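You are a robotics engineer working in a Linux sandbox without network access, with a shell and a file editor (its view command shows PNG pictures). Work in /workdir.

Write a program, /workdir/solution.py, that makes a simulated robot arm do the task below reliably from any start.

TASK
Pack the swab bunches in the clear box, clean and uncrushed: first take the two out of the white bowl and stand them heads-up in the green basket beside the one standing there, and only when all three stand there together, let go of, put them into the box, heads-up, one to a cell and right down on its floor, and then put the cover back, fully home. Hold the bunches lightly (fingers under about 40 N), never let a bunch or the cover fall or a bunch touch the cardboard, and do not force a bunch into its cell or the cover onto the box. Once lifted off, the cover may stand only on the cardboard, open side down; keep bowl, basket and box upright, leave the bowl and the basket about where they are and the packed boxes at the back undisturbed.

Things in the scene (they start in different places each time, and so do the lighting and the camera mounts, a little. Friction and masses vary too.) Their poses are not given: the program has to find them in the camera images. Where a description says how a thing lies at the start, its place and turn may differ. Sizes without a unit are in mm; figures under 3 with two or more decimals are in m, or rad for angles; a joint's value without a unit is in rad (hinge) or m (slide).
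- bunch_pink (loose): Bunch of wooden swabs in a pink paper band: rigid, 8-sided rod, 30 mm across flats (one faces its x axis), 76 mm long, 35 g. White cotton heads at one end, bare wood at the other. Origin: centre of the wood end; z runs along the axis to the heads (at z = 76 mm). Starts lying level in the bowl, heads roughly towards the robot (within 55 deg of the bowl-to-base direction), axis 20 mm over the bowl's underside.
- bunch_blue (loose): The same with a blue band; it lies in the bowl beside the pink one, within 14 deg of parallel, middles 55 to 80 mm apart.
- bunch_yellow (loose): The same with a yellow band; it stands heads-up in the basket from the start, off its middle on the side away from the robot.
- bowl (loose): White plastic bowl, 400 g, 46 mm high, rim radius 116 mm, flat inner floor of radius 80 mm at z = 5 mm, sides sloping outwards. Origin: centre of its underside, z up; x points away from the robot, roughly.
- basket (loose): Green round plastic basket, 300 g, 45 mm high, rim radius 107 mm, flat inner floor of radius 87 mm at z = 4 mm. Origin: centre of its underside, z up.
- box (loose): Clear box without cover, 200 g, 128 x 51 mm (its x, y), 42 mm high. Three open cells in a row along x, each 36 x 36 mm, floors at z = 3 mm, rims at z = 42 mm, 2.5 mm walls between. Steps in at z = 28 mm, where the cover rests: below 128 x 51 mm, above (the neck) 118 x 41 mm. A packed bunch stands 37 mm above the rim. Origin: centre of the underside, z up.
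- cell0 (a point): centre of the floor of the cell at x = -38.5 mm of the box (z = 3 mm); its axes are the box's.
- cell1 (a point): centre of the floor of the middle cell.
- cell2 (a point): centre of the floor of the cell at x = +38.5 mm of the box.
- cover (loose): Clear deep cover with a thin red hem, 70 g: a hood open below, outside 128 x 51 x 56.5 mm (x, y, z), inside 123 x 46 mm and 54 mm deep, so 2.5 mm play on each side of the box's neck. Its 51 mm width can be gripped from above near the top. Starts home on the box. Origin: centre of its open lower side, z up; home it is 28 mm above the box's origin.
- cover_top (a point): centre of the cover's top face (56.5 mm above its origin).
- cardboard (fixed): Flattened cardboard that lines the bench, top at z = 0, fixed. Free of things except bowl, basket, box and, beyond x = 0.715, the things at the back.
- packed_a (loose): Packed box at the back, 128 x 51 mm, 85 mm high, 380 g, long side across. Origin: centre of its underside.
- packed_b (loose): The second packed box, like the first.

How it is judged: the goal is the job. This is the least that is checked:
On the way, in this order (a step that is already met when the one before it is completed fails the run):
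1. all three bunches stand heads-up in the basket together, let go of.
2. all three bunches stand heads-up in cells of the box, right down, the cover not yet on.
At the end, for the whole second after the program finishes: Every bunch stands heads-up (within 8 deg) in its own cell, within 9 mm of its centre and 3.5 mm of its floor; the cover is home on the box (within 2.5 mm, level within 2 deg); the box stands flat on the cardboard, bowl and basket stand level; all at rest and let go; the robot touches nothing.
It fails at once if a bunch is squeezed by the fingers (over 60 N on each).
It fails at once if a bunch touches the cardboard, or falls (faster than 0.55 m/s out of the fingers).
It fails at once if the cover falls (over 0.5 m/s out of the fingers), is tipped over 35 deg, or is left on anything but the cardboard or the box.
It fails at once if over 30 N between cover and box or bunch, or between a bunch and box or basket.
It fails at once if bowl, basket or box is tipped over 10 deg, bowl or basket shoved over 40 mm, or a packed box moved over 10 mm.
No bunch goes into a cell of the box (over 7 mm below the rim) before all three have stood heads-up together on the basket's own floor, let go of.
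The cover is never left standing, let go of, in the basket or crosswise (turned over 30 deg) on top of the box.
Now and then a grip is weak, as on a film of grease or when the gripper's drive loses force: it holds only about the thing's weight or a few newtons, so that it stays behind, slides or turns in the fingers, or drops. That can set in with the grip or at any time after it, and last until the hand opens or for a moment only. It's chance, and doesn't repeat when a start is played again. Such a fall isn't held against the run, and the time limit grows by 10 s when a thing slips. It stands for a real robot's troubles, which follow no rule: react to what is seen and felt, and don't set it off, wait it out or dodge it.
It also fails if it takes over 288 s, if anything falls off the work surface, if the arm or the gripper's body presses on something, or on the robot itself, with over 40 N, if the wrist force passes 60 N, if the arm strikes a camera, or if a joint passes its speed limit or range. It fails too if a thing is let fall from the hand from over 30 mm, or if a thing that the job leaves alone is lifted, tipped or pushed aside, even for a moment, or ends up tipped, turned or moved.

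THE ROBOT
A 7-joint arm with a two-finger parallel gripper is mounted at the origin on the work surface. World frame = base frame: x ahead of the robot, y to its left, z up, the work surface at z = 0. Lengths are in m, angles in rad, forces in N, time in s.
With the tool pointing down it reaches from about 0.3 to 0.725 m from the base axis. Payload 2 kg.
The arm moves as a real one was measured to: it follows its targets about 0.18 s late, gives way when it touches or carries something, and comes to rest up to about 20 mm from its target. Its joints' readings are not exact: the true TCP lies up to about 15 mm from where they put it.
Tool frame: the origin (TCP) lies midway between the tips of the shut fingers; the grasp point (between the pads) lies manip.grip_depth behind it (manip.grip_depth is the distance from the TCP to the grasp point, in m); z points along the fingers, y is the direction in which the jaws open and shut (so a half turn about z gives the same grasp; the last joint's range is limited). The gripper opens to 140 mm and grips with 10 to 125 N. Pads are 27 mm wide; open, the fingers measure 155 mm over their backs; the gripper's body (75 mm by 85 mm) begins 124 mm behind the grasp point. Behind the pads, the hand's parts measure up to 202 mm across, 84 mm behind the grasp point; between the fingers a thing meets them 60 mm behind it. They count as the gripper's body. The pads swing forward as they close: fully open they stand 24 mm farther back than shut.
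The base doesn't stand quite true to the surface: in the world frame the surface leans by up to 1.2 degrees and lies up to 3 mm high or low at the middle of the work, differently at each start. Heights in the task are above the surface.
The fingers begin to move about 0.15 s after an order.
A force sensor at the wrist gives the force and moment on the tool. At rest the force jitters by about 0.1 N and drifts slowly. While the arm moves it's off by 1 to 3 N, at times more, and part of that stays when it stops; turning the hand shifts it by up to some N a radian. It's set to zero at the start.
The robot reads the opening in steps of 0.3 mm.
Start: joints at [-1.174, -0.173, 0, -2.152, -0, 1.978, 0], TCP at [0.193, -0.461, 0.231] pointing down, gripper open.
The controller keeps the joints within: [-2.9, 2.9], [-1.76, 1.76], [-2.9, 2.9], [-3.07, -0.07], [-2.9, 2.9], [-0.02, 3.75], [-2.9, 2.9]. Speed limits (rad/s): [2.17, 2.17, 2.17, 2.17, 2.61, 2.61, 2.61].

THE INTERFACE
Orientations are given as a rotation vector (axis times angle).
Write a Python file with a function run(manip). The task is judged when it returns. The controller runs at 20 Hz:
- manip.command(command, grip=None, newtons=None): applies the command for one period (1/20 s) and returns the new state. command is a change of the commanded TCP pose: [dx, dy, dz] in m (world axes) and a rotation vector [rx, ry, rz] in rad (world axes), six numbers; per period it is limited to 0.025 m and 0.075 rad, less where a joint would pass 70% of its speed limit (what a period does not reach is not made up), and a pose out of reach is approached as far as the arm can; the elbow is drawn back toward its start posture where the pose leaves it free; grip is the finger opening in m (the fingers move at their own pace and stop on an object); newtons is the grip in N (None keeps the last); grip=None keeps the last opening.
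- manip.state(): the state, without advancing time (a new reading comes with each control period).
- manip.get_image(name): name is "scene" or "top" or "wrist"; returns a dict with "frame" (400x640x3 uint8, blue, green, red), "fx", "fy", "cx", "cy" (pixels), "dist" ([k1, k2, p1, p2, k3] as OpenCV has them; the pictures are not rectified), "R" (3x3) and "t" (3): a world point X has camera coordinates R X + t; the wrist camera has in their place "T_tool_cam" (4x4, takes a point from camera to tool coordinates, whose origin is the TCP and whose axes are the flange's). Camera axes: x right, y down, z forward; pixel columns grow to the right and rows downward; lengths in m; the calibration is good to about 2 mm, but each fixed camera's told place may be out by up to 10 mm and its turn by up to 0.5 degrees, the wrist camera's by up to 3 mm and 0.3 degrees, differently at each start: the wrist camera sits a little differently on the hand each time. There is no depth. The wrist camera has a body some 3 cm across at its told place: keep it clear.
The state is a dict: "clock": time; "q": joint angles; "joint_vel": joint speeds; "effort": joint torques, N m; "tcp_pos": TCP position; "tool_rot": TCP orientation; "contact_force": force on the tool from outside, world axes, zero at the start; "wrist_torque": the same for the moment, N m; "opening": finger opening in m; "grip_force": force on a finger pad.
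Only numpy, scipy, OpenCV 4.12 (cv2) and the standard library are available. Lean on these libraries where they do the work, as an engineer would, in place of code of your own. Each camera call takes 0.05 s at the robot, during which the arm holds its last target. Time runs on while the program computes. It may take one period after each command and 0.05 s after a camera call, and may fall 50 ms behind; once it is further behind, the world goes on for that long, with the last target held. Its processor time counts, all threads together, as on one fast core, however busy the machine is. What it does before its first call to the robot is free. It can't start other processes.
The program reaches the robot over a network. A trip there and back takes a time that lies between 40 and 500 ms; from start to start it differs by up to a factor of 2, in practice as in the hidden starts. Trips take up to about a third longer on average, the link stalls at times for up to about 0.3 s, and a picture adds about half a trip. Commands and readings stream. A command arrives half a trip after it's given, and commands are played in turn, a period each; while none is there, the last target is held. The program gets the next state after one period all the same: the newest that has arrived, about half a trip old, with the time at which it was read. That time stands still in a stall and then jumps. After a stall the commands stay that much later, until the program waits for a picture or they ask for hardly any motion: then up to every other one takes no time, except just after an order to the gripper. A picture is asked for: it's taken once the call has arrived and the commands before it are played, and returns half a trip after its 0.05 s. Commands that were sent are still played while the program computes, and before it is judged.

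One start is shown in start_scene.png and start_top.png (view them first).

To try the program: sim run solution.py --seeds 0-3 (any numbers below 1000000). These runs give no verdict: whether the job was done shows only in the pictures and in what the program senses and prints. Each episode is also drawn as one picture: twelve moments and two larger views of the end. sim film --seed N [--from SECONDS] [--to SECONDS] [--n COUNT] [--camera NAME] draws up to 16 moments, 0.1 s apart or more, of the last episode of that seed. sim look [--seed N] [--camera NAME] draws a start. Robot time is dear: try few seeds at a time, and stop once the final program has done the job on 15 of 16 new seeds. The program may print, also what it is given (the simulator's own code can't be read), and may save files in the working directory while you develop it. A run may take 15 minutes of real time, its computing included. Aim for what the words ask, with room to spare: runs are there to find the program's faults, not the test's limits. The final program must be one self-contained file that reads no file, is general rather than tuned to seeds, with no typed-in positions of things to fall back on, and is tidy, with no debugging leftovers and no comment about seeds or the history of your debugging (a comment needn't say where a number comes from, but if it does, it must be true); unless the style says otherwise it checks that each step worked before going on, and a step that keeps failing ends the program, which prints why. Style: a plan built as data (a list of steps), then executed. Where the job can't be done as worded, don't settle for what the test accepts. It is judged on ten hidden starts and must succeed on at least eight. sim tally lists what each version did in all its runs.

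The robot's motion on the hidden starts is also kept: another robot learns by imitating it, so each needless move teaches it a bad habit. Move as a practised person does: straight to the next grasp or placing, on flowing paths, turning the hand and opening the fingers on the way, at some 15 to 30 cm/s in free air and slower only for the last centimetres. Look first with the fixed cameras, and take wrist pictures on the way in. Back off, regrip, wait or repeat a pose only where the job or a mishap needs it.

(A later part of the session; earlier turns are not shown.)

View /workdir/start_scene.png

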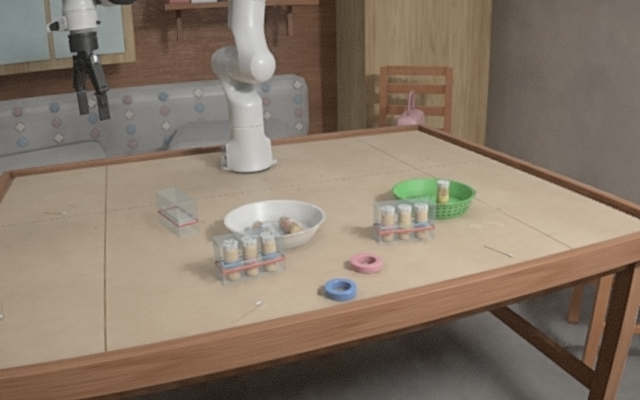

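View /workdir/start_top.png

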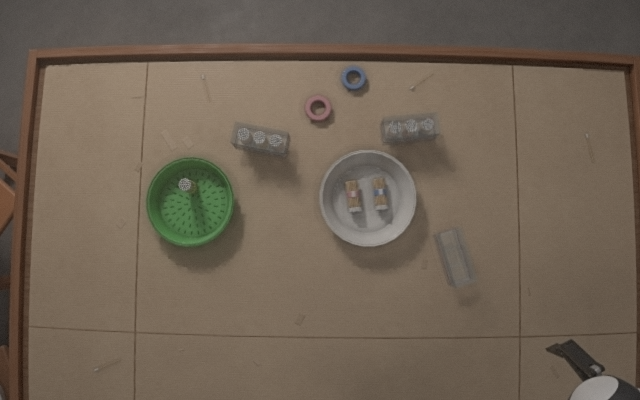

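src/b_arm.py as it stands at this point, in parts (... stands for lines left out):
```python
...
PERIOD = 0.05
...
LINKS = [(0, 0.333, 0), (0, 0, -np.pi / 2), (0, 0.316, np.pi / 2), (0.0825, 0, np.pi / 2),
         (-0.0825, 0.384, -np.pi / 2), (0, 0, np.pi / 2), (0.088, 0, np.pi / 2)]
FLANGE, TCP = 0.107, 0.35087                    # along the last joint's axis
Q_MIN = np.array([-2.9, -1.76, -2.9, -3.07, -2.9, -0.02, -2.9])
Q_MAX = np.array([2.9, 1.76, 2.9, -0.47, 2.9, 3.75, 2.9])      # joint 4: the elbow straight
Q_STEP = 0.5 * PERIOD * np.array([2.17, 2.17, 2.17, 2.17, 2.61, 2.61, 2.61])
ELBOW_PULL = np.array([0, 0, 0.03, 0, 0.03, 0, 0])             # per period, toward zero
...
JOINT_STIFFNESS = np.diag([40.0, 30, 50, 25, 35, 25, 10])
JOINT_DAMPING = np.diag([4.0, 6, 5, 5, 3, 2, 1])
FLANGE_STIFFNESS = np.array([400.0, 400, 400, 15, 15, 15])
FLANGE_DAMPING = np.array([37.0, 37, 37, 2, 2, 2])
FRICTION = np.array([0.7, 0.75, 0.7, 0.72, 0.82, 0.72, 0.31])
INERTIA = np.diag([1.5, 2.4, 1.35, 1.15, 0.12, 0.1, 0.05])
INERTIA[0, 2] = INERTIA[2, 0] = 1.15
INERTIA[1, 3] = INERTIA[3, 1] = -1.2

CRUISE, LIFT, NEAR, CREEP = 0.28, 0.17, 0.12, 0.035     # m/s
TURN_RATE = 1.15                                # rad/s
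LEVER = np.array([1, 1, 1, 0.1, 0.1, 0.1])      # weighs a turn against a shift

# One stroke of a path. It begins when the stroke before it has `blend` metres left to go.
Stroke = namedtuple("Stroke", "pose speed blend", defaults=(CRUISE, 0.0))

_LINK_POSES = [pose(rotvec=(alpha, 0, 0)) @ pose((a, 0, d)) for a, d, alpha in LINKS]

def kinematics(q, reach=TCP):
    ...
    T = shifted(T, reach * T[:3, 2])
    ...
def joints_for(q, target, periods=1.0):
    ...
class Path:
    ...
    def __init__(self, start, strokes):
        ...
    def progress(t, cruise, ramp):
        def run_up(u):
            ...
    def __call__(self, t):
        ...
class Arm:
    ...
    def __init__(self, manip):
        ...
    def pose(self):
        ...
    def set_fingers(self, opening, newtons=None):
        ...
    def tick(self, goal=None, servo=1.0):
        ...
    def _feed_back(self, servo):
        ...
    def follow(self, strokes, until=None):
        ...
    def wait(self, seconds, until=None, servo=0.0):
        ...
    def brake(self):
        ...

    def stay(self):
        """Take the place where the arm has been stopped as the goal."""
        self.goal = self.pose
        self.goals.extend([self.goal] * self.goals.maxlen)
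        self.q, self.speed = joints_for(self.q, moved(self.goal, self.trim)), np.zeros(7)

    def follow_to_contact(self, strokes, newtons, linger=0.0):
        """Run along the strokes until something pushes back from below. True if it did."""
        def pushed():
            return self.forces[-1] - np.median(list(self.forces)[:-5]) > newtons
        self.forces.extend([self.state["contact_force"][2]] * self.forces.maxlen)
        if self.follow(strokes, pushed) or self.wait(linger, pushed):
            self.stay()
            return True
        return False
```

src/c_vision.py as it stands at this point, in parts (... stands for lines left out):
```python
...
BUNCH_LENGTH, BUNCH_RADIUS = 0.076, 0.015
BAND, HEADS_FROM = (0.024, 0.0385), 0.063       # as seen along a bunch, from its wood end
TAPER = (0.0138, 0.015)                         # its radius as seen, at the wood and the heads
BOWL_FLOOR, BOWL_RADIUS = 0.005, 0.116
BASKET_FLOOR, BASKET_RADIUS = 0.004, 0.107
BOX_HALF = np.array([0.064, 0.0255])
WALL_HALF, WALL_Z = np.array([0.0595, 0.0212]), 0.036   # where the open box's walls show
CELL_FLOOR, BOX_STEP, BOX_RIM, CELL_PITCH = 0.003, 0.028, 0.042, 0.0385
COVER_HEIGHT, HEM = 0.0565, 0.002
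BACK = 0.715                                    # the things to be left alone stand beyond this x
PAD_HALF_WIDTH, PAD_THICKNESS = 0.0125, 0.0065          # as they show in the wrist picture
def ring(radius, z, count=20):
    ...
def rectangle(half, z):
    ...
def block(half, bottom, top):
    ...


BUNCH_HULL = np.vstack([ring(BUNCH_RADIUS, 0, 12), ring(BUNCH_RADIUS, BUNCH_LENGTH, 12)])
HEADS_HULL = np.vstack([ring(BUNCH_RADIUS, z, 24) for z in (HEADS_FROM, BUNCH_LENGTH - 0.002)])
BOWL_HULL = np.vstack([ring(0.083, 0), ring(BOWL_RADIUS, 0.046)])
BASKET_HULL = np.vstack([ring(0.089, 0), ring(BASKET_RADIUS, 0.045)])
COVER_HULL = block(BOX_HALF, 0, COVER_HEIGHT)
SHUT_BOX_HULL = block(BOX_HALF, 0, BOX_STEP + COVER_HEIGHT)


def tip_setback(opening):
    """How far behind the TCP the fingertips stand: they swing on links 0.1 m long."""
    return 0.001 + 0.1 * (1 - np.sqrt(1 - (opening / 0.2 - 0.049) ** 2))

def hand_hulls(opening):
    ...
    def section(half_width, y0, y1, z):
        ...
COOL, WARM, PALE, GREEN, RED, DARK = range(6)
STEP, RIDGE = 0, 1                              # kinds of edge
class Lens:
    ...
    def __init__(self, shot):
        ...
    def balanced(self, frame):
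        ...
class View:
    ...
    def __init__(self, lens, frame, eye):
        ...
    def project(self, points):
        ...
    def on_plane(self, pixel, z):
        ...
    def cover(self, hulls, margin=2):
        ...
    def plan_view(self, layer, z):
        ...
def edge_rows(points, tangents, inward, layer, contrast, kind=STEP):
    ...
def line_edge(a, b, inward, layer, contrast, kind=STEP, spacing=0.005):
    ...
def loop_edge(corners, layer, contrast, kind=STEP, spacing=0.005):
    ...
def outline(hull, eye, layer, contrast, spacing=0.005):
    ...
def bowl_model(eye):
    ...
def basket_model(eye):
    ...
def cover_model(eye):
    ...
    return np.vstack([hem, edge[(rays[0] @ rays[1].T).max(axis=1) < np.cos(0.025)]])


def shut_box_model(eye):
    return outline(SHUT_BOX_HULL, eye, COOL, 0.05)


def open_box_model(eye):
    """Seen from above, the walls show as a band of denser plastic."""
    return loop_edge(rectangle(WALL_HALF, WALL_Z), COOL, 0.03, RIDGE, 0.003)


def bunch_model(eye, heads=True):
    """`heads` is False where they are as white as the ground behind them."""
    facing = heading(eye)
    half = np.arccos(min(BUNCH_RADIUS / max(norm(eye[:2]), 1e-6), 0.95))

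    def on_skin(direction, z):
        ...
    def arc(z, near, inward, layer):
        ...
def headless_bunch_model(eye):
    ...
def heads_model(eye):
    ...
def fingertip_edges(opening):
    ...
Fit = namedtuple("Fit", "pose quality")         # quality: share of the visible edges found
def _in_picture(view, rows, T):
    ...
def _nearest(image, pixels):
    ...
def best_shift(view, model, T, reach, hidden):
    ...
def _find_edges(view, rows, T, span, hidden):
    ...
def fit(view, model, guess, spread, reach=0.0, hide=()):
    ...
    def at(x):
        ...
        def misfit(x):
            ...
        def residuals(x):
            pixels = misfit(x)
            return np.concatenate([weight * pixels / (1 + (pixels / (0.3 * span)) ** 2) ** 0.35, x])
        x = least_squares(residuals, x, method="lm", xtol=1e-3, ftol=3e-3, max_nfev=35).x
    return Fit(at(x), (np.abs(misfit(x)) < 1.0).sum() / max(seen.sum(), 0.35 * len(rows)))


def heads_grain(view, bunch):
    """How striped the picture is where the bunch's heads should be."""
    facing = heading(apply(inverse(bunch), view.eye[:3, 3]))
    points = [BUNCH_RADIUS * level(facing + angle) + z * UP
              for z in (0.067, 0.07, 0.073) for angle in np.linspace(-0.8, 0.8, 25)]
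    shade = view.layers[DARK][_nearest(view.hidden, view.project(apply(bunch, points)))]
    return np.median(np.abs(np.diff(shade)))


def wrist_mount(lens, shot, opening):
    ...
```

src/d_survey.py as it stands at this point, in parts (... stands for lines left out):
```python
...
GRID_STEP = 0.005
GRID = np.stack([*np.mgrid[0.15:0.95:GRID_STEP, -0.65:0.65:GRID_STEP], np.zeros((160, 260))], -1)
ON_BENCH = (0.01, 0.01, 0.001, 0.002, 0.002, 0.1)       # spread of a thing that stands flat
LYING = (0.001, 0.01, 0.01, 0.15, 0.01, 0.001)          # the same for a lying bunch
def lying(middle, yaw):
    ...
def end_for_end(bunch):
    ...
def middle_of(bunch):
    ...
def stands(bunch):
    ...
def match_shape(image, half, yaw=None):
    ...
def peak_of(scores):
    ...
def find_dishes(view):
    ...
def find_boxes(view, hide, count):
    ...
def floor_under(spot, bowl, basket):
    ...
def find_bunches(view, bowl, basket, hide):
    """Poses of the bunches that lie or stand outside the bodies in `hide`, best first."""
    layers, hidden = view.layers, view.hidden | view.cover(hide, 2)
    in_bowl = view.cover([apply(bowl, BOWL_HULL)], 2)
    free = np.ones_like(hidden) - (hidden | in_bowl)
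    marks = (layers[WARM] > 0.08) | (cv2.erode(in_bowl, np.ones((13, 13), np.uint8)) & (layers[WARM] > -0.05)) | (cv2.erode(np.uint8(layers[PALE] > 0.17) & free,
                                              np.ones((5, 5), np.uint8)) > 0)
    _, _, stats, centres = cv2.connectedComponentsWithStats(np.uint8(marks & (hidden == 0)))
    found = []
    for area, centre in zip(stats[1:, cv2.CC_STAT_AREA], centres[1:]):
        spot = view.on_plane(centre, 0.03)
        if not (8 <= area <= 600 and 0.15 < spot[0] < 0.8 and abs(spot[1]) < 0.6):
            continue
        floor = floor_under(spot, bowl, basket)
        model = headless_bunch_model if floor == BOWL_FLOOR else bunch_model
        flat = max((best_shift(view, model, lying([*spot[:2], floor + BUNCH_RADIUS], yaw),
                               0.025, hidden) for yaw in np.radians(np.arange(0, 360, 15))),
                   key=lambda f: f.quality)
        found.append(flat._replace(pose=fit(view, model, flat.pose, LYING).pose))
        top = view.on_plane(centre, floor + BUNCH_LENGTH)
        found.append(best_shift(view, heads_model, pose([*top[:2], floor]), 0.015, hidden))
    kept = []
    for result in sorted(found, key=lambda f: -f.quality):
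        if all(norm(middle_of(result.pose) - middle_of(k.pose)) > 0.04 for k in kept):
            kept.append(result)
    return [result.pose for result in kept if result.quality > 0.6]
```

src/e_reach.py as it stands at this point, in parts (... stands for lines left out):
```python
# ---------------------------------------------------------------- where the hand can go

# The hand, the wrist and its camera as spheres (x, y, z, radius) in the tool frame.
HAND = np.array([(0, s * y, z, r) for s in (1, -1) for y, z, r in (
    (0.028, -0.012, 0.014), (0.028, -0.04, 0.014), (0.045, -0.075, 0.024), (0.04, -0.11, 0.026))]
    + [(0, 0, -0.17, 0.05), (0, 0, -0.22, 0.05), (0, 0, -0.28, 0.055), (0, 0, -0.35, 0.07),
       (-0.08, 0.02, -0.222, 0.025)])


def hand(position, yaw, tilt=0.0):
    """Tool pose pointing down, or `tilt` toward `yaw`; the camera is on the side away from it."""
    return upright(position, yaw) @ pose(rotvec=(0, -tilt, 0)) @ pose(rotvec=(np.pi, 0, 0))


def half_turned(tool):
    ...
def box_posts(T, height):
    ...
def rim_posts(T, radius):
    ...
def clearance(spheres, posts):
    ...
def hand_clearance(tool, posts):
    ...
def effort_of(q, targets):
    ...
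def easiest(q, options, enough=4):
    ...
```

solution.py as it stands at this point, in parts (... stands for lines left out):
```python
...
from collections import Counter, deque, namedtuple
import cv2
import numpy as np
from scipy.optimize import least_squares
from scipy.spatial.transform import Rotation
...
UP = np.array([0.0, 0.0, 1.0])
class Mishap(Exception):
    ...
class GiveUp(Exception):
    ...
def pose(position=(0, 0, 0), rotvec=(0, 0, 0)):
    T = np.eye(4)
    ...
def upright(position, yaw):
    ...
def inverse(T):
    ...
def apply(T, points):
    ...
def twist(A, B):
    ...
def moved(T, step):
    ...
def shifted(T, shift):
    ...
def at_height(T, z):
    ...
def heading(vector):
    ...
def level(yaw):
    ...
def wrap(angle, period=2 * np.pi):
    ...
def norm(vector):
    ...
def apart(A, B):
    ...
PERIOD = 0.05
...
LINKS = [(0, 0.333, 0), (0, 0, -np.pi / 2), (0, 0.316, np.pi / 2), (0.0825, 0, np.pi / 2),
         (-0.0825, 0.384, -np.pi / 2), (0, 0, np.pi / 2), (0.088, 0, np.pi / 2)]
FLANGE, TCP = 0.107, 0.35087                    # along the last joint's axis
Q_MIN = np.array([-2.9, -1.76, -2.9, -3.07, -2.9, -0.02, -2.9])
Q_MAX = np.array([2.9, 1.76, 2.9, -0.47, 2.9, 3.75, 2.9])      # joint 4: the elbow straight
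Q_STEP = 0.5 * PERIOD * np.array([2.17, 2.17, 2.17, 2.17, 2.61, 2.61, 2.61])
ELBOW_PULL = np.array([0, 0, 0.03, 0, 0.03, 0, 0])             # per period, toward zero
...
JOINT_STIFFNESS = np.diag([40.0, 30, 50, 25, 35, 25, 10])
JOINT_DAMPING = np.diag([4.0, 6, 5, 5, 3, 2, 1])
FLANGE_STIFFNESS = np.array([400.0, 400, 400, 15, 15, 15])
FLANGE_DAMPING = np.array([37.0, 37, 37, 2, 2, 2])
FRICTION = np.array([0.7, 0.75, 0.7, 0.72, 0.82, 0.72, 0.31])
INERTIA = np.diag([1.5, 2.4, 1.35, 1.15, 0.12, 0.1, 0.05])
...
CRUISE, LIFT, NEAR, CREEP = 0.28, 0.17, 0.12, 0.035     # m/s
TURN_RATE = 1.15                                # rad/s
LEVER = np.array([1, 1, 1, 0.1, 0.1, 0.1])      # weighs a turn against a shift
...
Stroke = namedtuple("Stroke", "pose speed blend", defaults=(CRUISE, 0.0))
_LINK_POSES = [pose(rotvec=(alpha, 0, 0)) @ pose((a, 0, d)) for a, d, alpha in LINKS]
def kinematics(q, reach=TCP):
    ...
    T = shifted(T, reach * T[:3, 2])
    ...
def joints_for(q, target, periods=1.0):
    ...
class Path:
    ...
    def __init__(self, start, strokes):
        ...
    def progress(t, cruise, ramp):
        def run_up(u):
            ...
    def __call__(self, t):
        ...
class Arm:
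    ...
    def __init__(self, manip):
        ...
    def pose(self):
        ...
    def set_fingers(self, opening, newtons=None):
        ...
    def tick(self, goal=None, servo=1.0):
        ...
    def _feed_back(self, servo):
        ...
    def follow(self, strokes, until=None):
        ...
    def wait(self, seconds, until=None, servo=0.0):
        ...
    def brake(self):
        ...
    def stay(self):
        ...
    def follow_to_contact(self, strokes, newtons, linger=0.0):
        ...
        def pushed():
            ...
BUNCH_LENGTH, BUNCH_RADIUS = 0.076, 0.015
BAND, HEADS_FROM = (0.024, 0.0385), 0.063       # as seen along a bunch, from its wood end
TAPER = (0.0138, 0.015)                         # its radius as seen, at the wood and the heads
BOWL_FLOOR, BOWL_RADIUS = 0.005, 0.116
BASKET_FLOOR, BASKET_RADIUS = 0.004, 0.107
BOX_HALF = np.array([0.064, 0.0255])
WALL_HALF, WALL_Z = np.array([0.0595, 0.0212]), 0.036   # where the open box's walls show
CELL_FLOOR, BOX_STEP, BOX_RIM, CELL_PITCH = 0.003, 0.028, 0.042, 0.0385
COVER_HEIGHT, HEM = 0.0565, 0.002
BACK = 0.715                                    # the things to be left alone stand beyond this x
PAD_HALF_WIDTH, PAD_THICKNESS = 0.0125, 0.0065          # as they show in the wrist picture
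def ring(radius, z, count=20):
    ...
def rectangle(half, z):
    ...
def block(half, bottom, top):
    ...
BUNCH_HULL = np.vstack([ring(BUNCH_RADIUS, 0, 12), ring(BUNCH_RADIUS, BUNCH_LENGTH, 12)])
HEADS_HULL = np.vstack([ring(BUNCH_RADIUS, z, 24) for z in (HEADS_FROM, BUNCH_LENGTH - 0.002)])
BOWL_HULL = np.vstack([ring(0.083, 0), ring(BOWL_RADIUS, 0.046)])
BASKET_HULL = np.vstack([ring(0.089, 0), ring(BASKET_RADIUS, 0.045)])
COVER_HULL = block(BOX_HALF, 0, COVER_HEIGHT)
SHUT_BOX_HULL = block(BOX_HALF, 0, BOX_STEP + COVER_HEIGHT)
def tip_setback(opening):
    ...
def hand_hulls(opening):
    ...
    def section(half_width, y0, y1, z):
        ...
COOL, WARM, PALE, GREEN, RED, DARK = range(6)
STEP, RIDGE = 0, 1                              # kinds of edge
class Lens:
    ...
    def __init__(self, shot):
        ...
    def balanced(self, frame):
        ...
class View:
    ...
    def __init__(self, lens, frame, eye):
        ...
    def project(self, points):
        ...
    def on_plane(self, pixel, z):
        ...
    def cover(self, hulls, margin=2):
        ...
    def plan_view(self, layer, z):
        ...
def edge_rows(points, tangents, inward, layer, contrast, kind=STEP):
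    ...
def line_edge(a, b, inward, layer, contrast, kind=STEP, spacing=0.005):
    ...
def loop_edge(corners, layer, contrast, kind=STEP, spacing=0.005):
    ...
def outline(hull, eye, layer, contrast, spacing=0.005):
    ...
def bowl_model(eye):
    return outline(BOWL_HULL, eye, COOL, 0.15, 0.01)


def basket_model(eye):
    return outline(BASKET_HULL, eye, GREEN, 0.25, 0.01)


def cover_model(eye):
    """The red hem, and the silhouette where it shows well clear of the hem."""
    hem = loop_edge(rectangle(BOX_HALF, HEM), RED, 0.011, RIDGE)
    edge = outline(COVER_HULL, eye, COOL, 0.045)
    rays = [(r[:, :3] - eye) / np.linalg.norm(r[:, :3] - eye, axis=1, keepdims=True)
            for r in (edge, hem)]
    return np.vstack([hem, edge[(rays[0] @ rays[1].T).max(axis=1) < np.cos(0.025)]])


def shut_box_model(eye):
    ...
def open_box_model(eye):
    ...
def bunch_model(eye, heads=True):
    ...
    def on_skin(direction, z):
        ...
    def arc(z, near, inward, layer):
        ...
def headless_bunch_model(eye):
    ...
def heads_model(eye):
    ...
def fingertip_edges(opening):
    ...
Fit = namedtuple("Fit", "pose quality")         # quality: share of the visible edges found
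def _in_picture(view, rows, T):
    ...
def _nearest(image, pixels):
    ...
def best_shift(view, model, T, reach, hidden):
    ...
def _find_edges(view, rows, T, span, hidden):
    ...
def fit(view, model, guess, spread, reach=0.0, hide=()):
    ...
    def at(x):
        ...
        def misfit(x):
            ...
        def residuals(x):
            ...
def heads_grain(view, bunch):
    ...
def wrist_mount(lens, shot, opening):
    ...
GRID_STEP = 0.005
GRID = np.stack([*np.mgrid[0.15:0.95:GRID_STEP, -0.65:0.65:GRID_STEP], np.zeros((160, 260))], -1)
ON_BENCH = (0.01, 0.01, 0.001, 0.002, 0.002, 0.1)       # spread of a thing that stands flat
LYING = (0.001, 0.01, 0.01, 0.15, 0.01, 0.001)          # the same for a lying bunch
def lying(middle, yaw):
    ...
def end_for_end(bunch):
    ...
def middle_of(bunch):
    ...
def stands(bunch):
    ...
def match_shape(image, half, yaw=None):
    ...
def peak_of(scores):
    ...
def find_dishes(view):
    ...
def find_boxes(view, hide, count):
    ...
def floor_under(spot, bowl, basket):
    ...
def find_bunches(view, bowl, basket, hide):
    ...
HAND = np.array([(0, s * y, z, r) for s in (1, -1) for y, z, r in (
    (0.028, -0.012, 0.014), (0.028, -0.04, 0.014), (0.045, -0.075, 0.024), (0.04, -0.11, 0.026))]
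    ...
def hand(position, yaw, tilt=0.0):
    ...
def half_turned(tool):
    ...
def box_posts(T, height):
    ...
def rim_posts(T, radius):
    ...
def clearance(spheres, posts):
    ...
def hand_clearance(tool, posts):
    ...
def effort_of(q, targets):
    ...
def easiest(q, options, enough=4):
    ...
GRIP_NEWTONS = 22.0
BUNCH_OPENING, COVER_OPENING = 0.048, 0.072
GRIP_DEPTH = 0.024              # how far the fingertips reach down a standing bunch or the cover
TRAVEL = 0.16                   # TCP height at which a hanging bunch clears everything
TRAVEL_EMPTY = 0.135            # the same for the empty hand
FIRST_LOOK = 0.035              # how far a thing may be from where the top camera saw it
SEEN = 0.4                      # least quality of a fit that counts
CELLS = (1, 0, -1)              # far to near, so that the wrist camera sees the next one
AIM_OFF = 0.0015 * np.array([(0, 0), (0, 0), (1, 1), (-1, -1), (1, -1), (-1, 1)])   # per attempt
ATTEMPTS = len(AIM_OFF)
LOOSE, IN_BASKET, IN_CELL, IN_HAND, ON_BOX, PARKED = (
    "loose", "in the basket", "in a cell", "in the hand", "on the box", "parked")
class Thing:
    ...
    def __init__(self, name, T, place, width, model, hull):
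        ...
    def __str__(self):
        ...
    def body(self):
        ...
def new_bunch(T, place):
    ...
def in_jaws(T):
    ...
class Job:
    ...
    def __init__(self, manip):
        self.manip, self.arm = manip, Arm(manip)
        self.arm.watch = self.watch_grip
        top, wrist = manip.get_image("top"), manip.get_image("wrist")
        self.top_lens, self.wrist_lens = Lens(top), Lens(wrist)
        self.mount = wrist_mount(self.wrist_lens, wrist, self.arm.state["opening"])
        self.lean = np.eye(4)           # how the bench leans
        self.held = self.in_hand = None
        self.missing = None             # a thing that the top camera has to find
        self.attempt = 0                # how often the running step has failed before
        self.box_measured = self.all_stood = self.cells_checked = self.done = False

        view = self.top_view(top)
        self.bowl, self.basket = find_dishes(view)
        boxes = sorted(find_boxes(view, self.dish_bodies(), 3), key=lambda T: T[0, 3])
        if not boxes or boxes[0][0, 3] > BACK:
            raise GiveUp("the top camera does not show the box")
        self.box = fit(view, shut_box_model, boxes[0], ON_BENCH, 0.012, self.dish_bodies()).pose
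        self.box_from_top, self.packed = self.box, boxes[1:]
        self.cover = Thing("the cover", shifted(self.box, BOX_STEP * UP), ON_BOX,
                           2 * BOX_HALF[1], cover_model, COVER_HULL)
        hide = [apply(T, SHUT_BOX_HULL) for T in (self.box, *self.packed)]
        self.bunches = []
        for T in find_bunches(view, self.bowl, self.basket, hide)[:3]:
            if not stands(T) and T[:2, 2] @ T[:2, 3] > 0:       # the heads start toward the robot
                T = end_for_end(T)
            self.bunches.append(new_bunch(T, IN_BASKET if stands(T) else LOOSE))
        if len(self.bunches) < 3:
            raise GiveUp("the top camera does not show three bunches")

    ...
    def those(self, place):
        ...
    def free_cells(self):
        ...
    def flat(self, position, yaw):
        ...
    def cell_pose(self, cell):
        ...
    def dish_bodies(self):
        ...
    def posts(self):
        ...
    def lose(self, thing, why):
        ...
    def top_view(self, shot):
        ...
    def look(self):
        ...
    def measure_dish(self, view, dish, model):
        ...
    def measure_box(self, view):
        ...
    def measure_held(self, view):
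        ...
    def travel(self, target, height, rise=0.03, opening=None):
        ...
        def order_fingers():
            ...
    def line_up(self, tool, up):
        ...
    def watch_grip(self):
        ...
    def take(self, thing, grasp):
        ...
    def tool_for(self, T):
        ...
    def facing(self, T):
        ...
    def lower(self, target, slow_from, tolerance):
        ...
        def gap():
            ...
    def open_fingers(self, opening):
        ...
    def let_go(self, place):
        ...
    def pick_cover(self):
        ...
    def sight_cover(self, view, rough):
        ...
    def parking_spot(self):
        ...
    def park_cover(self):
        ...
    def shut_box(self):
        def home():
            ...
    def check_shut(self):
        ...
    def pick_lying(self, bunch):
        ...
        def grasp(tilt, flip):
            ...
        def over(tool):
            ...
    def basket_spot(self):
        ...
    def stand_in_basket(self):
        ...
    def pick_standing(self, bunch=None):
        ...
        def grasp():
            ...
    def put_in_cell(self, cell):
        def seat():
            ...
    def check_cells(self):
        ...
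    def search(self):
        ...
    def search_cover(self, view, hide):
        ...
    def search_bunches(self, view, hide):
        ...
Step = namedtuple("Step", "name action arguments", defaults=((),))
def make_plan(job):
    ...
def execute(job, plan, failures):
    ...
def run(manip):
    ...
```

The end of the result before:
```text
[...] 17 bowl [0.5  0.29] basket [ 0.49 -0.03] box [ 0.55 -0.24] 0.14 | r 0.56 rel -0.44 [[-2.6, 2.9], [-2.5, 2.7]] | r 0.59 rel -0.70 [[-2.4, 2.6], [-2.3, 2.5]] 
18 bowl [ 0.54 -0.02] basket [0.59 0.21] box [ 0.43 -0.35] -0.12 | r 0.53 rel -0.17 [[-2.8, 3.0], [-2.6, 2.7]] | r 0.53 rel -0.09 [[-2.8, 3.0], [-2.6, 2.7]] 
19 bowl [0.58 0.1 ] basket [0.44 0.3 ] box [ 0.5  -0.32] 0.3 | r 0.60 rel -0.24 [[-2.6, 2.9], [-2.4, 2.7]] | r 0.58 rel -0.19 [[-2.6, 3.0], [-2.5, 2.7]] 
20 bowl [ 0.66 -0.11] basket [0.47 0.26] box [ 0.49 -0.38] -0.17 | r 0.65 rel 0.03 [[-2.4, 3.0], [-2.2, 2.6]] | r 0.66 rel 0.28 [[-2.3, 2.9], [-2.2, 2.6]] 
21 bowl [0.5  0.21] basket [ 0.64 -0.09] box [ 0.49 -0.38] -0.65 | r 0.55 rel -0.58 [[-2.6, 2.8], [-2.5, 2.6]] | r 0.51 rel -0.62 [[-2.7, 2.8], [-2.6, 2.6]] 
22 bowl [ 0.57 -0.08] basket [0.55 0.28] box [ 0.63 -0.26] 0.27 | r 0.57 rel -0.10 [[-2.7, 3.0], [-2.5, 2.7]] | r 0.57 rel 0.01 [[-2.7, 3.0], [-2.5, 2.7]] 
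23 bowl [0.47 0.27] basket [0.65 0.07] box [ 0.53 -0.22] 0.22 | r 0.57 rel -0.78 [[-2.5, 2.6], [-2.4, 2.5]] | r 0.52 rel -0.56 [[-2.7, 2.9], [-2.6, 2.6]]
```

```bash
cd /workdir && cat t6.py; cat show.py; cat t8.py; timeout 100 python3 show.py 4
```

View /workdir/pics/m.png

```text
exec(open('dev.py').read());import sys
BH=np.vstack([block(BOX_HALF,0,BOX_STEP),rectangle((.059,.0205),BOX_RIM)])
def ends(r):return abs(r[:,4])>.7
def sil(eye):return outline(BH,eye,COOL,.04,.003)
def mix(eye):
    a,b=sil(eye),open_box_model(eye);return np.vstack([a[ends(a)],b[~ends(b)]])
R={};O=[]
for seed in sys.argv[1:]:
    G,L,V=load(seed);box=G['fits'][[f[0] for f in G['fits']].index(0)][6]@pose(-BOX_STEP*UP)
    for k,f in enumerate([f for f in G['fits'] if f[1]=='open_box_model']):
        for m in (sil,open_box_model,mix):
            r=fit(V[f[0]],m,box,f[3],f[4],f[5]);R.setdefault((m.__name__,k),[]).append(np.r_[twist(np.eye(4),inverse(box)@r.pose)[[0,1,5]]*1e3,r.quality])
        v=V[f[0]];u=np.int32(v.project(apply(box,[[-.06,0,.03]]))[0]);c=(u[0]-38,u[1]-18,u[0]+38,u[1]+58)
        g=lambda x:cv2.cvtColor(cv2.resize(np.uint8(np.clip(x[c[1]:c[3],c[0]:c[2]],0,255)),None,fx=3,fy=3,interpolation=cv2.INTER_CUBIC),8)
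        O+=[overlay(L,v.frame,v,[(sil,box)],c,3),g(v.layers[COOL]*900+30)]
for k in sorted(R):print(k,' | '.join(str(np.round(x,1)) for x in R[k]))
sheet(O,8)
exec(open('dev.py').read());import sys
G,L,V=load(sys.argv[1]);O=[]
for i in (map(int,sys.argv[2].split(',')) if len(sys.argv)>2 else range(len(V))):
    if V[i] is None: continue
    O.append(overlay(L,V[i].frame,V[i],[(model_of(f[1]),f[6]) for f in G['fits'] if f[0]==i],(230,110,470,330),3 if len(sys.argv)>2 else 2))
sheet(O,2 if len(sys.argv)>2 else 4)
exec(open('dev.py').read());import sys
O=[]
for seed in sys.argv[1:]:
    G,L,V=load(seed);F=[f for f in G['fits'] if f[0]>=0]
    for f in (F[0],F[-1]):
        v=V[f[0]];T=f[6] if f is F[0] else half_turned(f[6])
        g=np.stack([*np.mgrid[-.072:.072:.0002,-.033:.033:.0002],np.zeros((720,330))+.013],-1)
        px=np.float32(v.project(apply(T,g.reshape(-1,3)))).reshape(720,330,2);im=cv2.remap(cv2.remap(v.frame,*L.maps,cv2.INTER_CUBIC),px,None,cv2.INTER_CUBIC)
        im=np.uint8(np.clip((im-im.mean((0,1)))*2.5+140,0,255))
        cv2.rectangle(im,(int((.033-.0205)/.0002),int((.072-.059)/.0002)),(int((.033+.0205)/.0002),int((.072+.059)/.0002)),(0,255,255),1);O.append(im)
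    print(seed,twist(np.eye(4),inverse(F[0][6])@half_turned(F[-1][6]))*1e3)
sheet(O,4)
```

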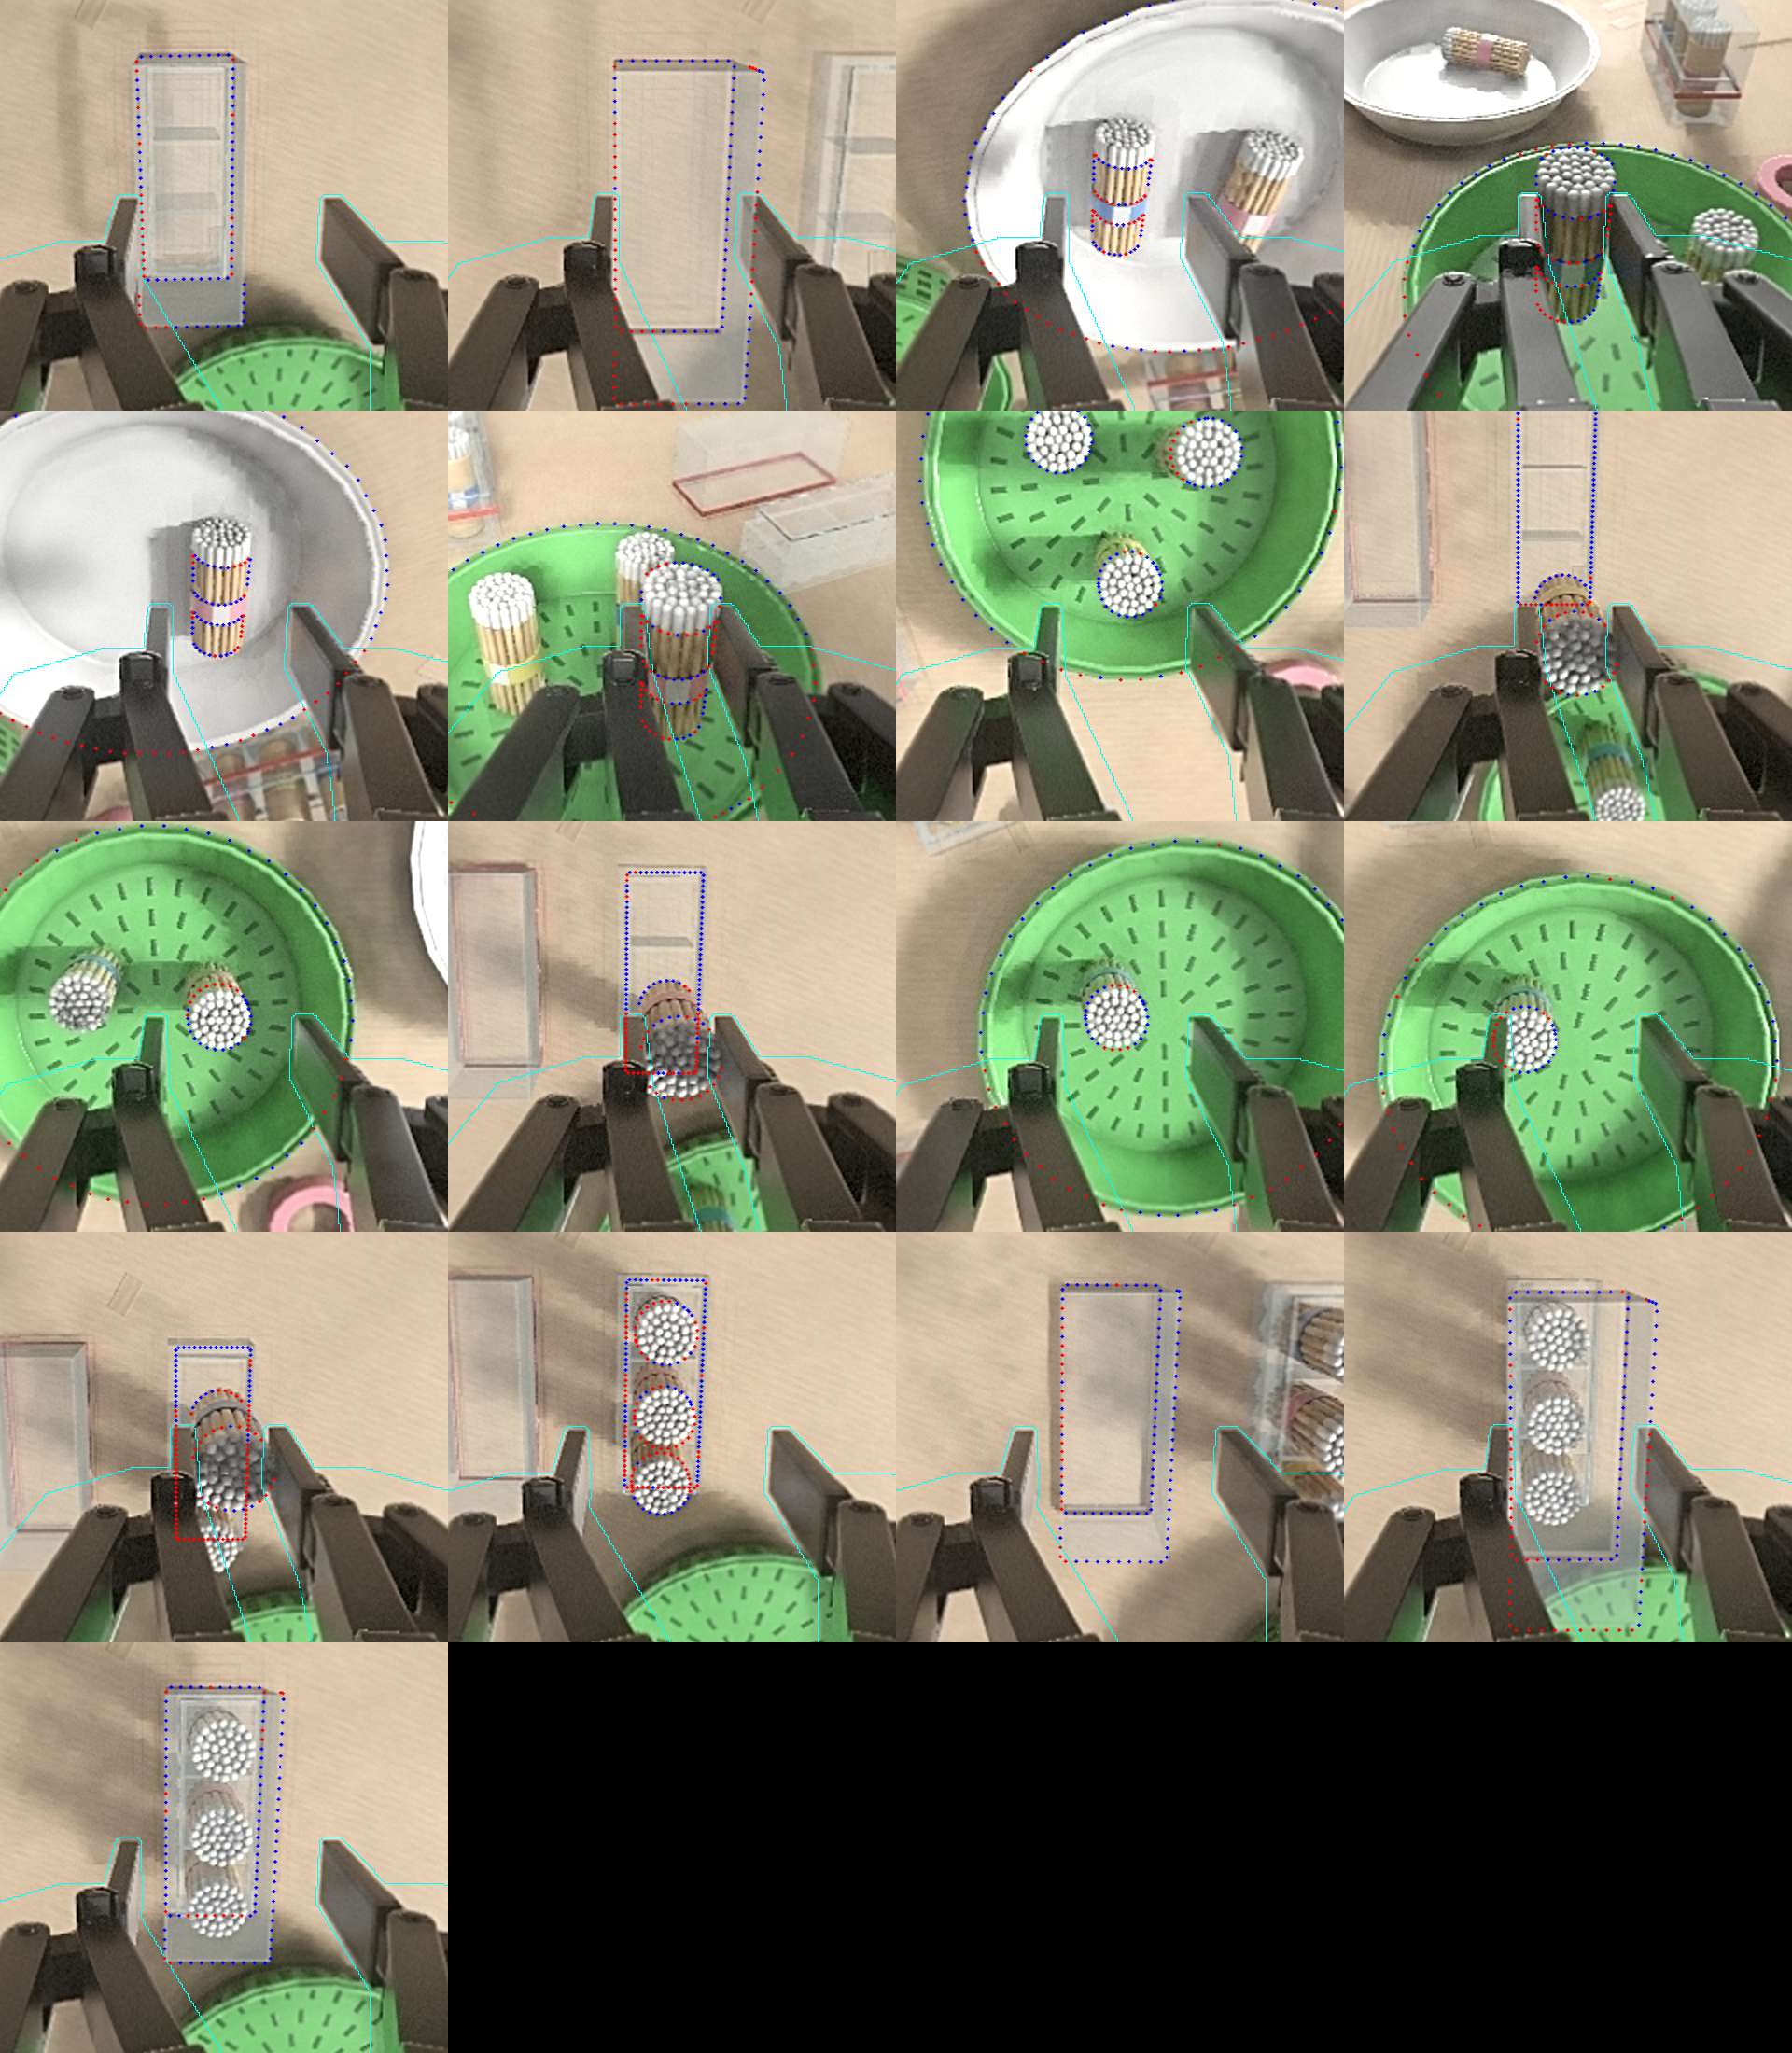

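```bash
cd /workdir && cp -r src src_old && python3 - <<'P'
import re
def sub(f,a,b):
    t=open(f).read();assert t.count(a)==1,(f,a,t.count(a));open(f,'w').write(t.replace(a,b))
B,C,D,E,F=['src/'+x for x in('b_arm.py','c_vision.py','d_survey.py','e_reach.py','f_job.py')]
sub(B,'''    def follow_to_contact(self, strokes, newtons, linger=0.0):
        """Run along the strokes until something pushes back from below. True if it did."""
        def pushed():
            return self.forces[-1] - np.median(list(self.forces)[:-5]) > newtons
''','''    def follow_to_contact(self, strokes, creep_below=-np.inf, linger=0.0):
        """Run along the strokes until something pushes back from below. True if it did.

        A light touch can be felt only at a creep, below the TCP height `creep_below`.
        """
        def pushed():
            pushes = np.array(self.forces) - np.median(list(self.forces)[:-5])
            creeping = self.state["tcp_pos"][2] < creep_below
            return pushes[-1] > KNOCK or (creeping and pushes[-2:].min() > TOUCH)
''')
sub(B,'''LEVER = np''','''TOUCH, KNOCK = 2.2, 7.0                         # N
LEVER = np''')
sub(C,'''def open_box_model(eye):
    """Seen from above, the walls show as a band of denser plastic."""
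    return loop_edge(rectangle(WALL_HALF, WALL_Z), COOL, 0.03, RIDGE, 0.003)
''','''def open_box_model(eye):
    """From above: the long walls as bands of denser plastic, and the ends' silhouette."""
    walls = loop_edge(rectangle(WALL_HALF, WALL_Z), COOL, 0.03, RIDGE, 0.003)
    ends = outline(OPEN_BOX_HULL, eye, COOL, 0.04, 0.003)
    return np.vstack([walls[abs(walls[:, 3]) > 0.7], ends[abs(ends[:, 4]) > 0.7]])
''')
sub(C,'''SHUT_BOX_HULL =''','''OPEN_BOX_HULL = np.vstack([block(BOX_HALF - 0.0005, 0.014, BOX_STEP),  # its foot does not show
                           rectangle(BOX_HALF - 0.005, BOX_RIM)])
SHUT_BOX_HULL =''')
sub(C,'''def heads_grain(view, bunch):''','''def heads_paleness(view, bunch):
    """How pale the picture is where a standing bunch's heads should be."""
    points = np.vstack([ring(radius, BUNCH_LENGTH) for radius in (0.004, 0.008, 0.011)])
    return np.median(view.layers[PALE][_nearest(view.hidden, view.project(apply(bunch, points)))])


def heads_grain(view, bunch):''')
sub(D,'''    marks = (layers[WARM] > 0.08) | (cv2.erode(in_bowl, np.ones((13, 13), np.uint8)) & (layers[WARM] > -0.05)) | (cv2.erode(np.uint8(layers[PALE] > 0.17) & free,
                                              np.ones((5, 5), np.uint8)) > 0)
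''','''    well_in_bowl = cv2.erode(in_bowl, np.ones((13, 13), np.uint8)) > 0
    heads = cv2.erode(np.uint8(layers[PALE] > 0.17) & free, np.ones((5, 5), np.uint8)) > 0
    marks = (layers[WARM] > np.where(well_in_bowl, -0.05, 0.08)) | heads
''')
sub(E,'''    (0.028, -0.012, 0.014), (0.028, -0.04, 0.014), (0.045, -0.075, 0.024), (0.04, -0.11, 0.026))]
    + [(0, 0, -0.17, 0.05), (0, 0, -0.22, 0.05), (0, 0, -0.28, 0.055), (0, 0, -0.35, 0.07),
       (-0.08, 0.02, -0.222, 0.025)])
''','''    (0.026, -0.012, 0.014), (0.026, -0.04, 0.014), (0.03, -0.066, 0.019), (0.05, -0.08, 0.019),
    (0.048, -0.11, 0.019), (0.045, -0.145, 0.02), (0.008, -0.18, 0.04))]
    + [(0, 0, -0.22, 0.045), (0, 0, -0.28, 0.055), (0, 0, -0.35, 0.07),
       (-0.08, 0.02, -0.222, 0.025)])
''')
P
cat > t10.py <<'E'
exec(open('dev.py').read());import sys
for seed in (0,1,2,4):
    G,L,V=load(seed);box=G['fits'][[f[0] for f in G['fits']].index(0)][6]@pose(-BOX_STEP*UP)
    for k,f in enumerate([f for f in G['fits'] if f[1]=='open_box_model']):
        r=fit(V[f[0]],open_box_model,box,f[3],f[4],f[5])
        print(seed,k,np.round(twist(np.eye(4),inverse(box)@r.pose)[[0,1,5]]*1e3,1),round(r.quality,2),[round(float(heads_paleness(V[f[0]],box@pose((c*CELL_PITCH,0,.003)))),2) for c in CELLS])
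E
timeout 100 python3 t10.py
```

```text
0 0 [ 0.5 -0.6 -6. ] 0.96 [-0.07, 0.08, 0.07]
0 1 [ 0.6  0.5 -0.4] 0.92 [0.24, 0.05, 0.08]
0 2 [-0.5  0.1  4.6] 1.0 [0.14, 0.23, -0.1]
0 3 [-0.5  1.1 -5.4] 0.84 [0.25, 0.25, 0.25]
1 0 [-0.2 -1.2 -4.4] 0.92 [-0.11, 0.08, 0.07]
1 1 [-0.1 -0.2  3.5] 0.95 [0.24, 0.03, 0.11]
1 2 [-0.2 -0.3  1.5] 0.82 [0.23, 0.24, -0.06]
1 3 [ -1.5   0.5 -12. ] 0.67 [0.24, 0.23, 0.23]
2 0 [ 0.2 -1.2 -0.9] 0.98 [-0.12, 0.08, 0.08]
2 1 [ 1.1 -0.1  2. ] 0.92 [0.24, 0.05, 0.08]
2 2 [ 0.3  0.3 -2.8] 0.8 [0.24, 0.24, -0.07]
2 3 [-1.4  0.5 -4.1] 0.71 [0.26, 0.26, 0.25]
4 0 [-0.4 -1.  -6.2] 0.93 [-0.11, 0.08, 0.08]
4 1 [ 0.6 -0.5 -7.5] 1.0 [0.22, -0.07, 0.08]
4 2 [-0.3  0.6 -4.9] 0.9 [0.23, 0.23, -0.01]
4 3 [-0.8  1.  -8.7] 0.74 [0.24, 0.24, 0.24]
```

```bash
cd /workdir && cat > t11.py <<'E'
exec(open('dev.py').read());import sys
for seed in sys.argv[1:]:
    G,L,V=load(seed)
    for f in G['fits']:
        if f[1]=='cover_model':print(seed,f[0],np.round(twist(np.eye(4),inverse(f[2])@f[6])*1e3,1),round(f[7],2),np.round(f[6][:3,0]@V[f[0]].tool[:3,0]))
E
timeout 100 python3 t11.py 0 1 2 4
```

```text
0 0 [ -2.7  -9.8   4.1 -14.9  -6.4  27.1] 0.81 1.0
0 1 [-0.8 -0.4 -0.8 -0.2 -5.4  0.6] 0.98 -1.0
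0 14 [-0.5 -2.5  0.2 -2.   0.2 -2.6] 0.93 1.0
0 15 [ -0.6  -0.3   0.3   0.3 -13.4   1.2] 0.92 -1.0
0 16 [ 1.8  0.9  0.5 -0.6 -3.  -2.9] 0.85 -1.0
1 0 [  4.7 -20.4   4.6 -19.   15.4  -7.7] 0.75 1.0
1 1 [-0.7 -0.2  0.6  0.4 -2.7  0.8] 0.95 -1.0
1 17 [-1.5 -1.8  0.4 -0.9  0.8 -2.2] 0.84 1.0
1 18 [-1.3 -0.2  0.6 -0.3 -7.9  0.4] 0.82 -1.0
1 19 [ 0.9  0.1  1.   2.2  1.3 -0.8] 0.86 -1.0
2 0 [-1.1 -8.6 -1.1 -4.2 -8.1 18.6] 0.75 1.0
2 1 [ 0.3 -0.4 -0.2  0.4 -6.9  0.6] 0.86 -1.0
2 13 [ 2.  -1.8  0.8 -1.8  0.2 -2.7] 0.93 1.0
2 14 [ 0.8 -0.4 -0.3 -0.3 -7.   0.5] 0.87 -1.0
2 15 [ 2.   1.5 -0.4 -0.5 -9.7 -7.6] 0.79 -1.0
4 0 [  0.6 -15.6   8.4 -14.3   8.3  13.9] 0.85 1.0
4 1 [-1.3 -0.3 -0.   1.2 -7.1 -0.3] 0.88 -1.0
4 15 [-1.5 -2.1  1.2 -2.1  0.8 -7.8] 0.84 1.0
4 16 [ -1.8  -0.1  -0.3   0.5 -10.2   1. ] 0.87 -1.0
4 17 [ 2.4  0.5  1.2  4.1 -4.9 -2.6] 0.85 -1.0
```

```bash
cd /workdir && cat > t12.py <<'E'
exec(open('dev.py').read());import sys
O=[]
for seed in sys.argv[1:]:
    G,L,V=load(seed);box=G['fits'][[f[0] for f in G['fits']].index(0)][6]@pose(-BOX_STEP*UP)
    f=[f for f in G['fits'] if f[1]=='open_box_model'][-1];v=V[f[0]]
    print(seed,[np.round(apply(inverse(box@pose((c*CELL_PITCH,0,.003))),fit(v,heads_model,box@pose((c*CELL_PITCH,0,.003)),(.003,.003,1e-4,1e-4,1e-4,1e-4),.005).pose[:3,3])[:2]*1e3,1) for c in CELLS])
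    for z in (.042,.077):
        g=np.stack([*np.mgrid[-.072:.072:.0002,-.033:.033:.0002],np.zeros((720,330))+z],-1)
        px=np.float32(v.project(apply(box,g.reshape(-1,3)))).reshape(720,330,2);im=cv2.remap(cv2.remap(v.frame,*L.maps,cv2.INTER_CUBIC),px,None,cv2.INTER_CUBIC)
        im=np.uint8(np.clip((im-im.mean((0,1)))*2.+140,0,255))
        for c in CELLS:
            x=c*CELL_PITCH
            if z<.05:cv2.rectangle(im,(int((.033-.018)/.0002),int((.072+x-.018)/.0002)),(int((.033+.018)/.0002),int((.072+x+.018)/.0002)),(0,255,255),1)
            else:cv2.circle(im,(165,int((.072+x)/.0002)),75,(0,0,255),1)
        O.append(im)
sheet(O,4)
E
timeout 100 python3 t12.py 0 1 2 4
```

View /workdir/pics/m.png

```text
0 [array([-2.1, -1.5]), array([-1.3, -1.1]), array([ 1.7, -3.1])]
1 [array([-0. , -1.6]), array([ 2.6, -2.1]), array([ 0.8, -3.5])]
2 [array([-0.4, -0.1]), array([ 2.7, -1.2]), array([ 1.7, -2.1])]
4 [array([-0.2, -2.1]), array([ 2.7, -0.8]), array([-1.5, -1. ])]
```

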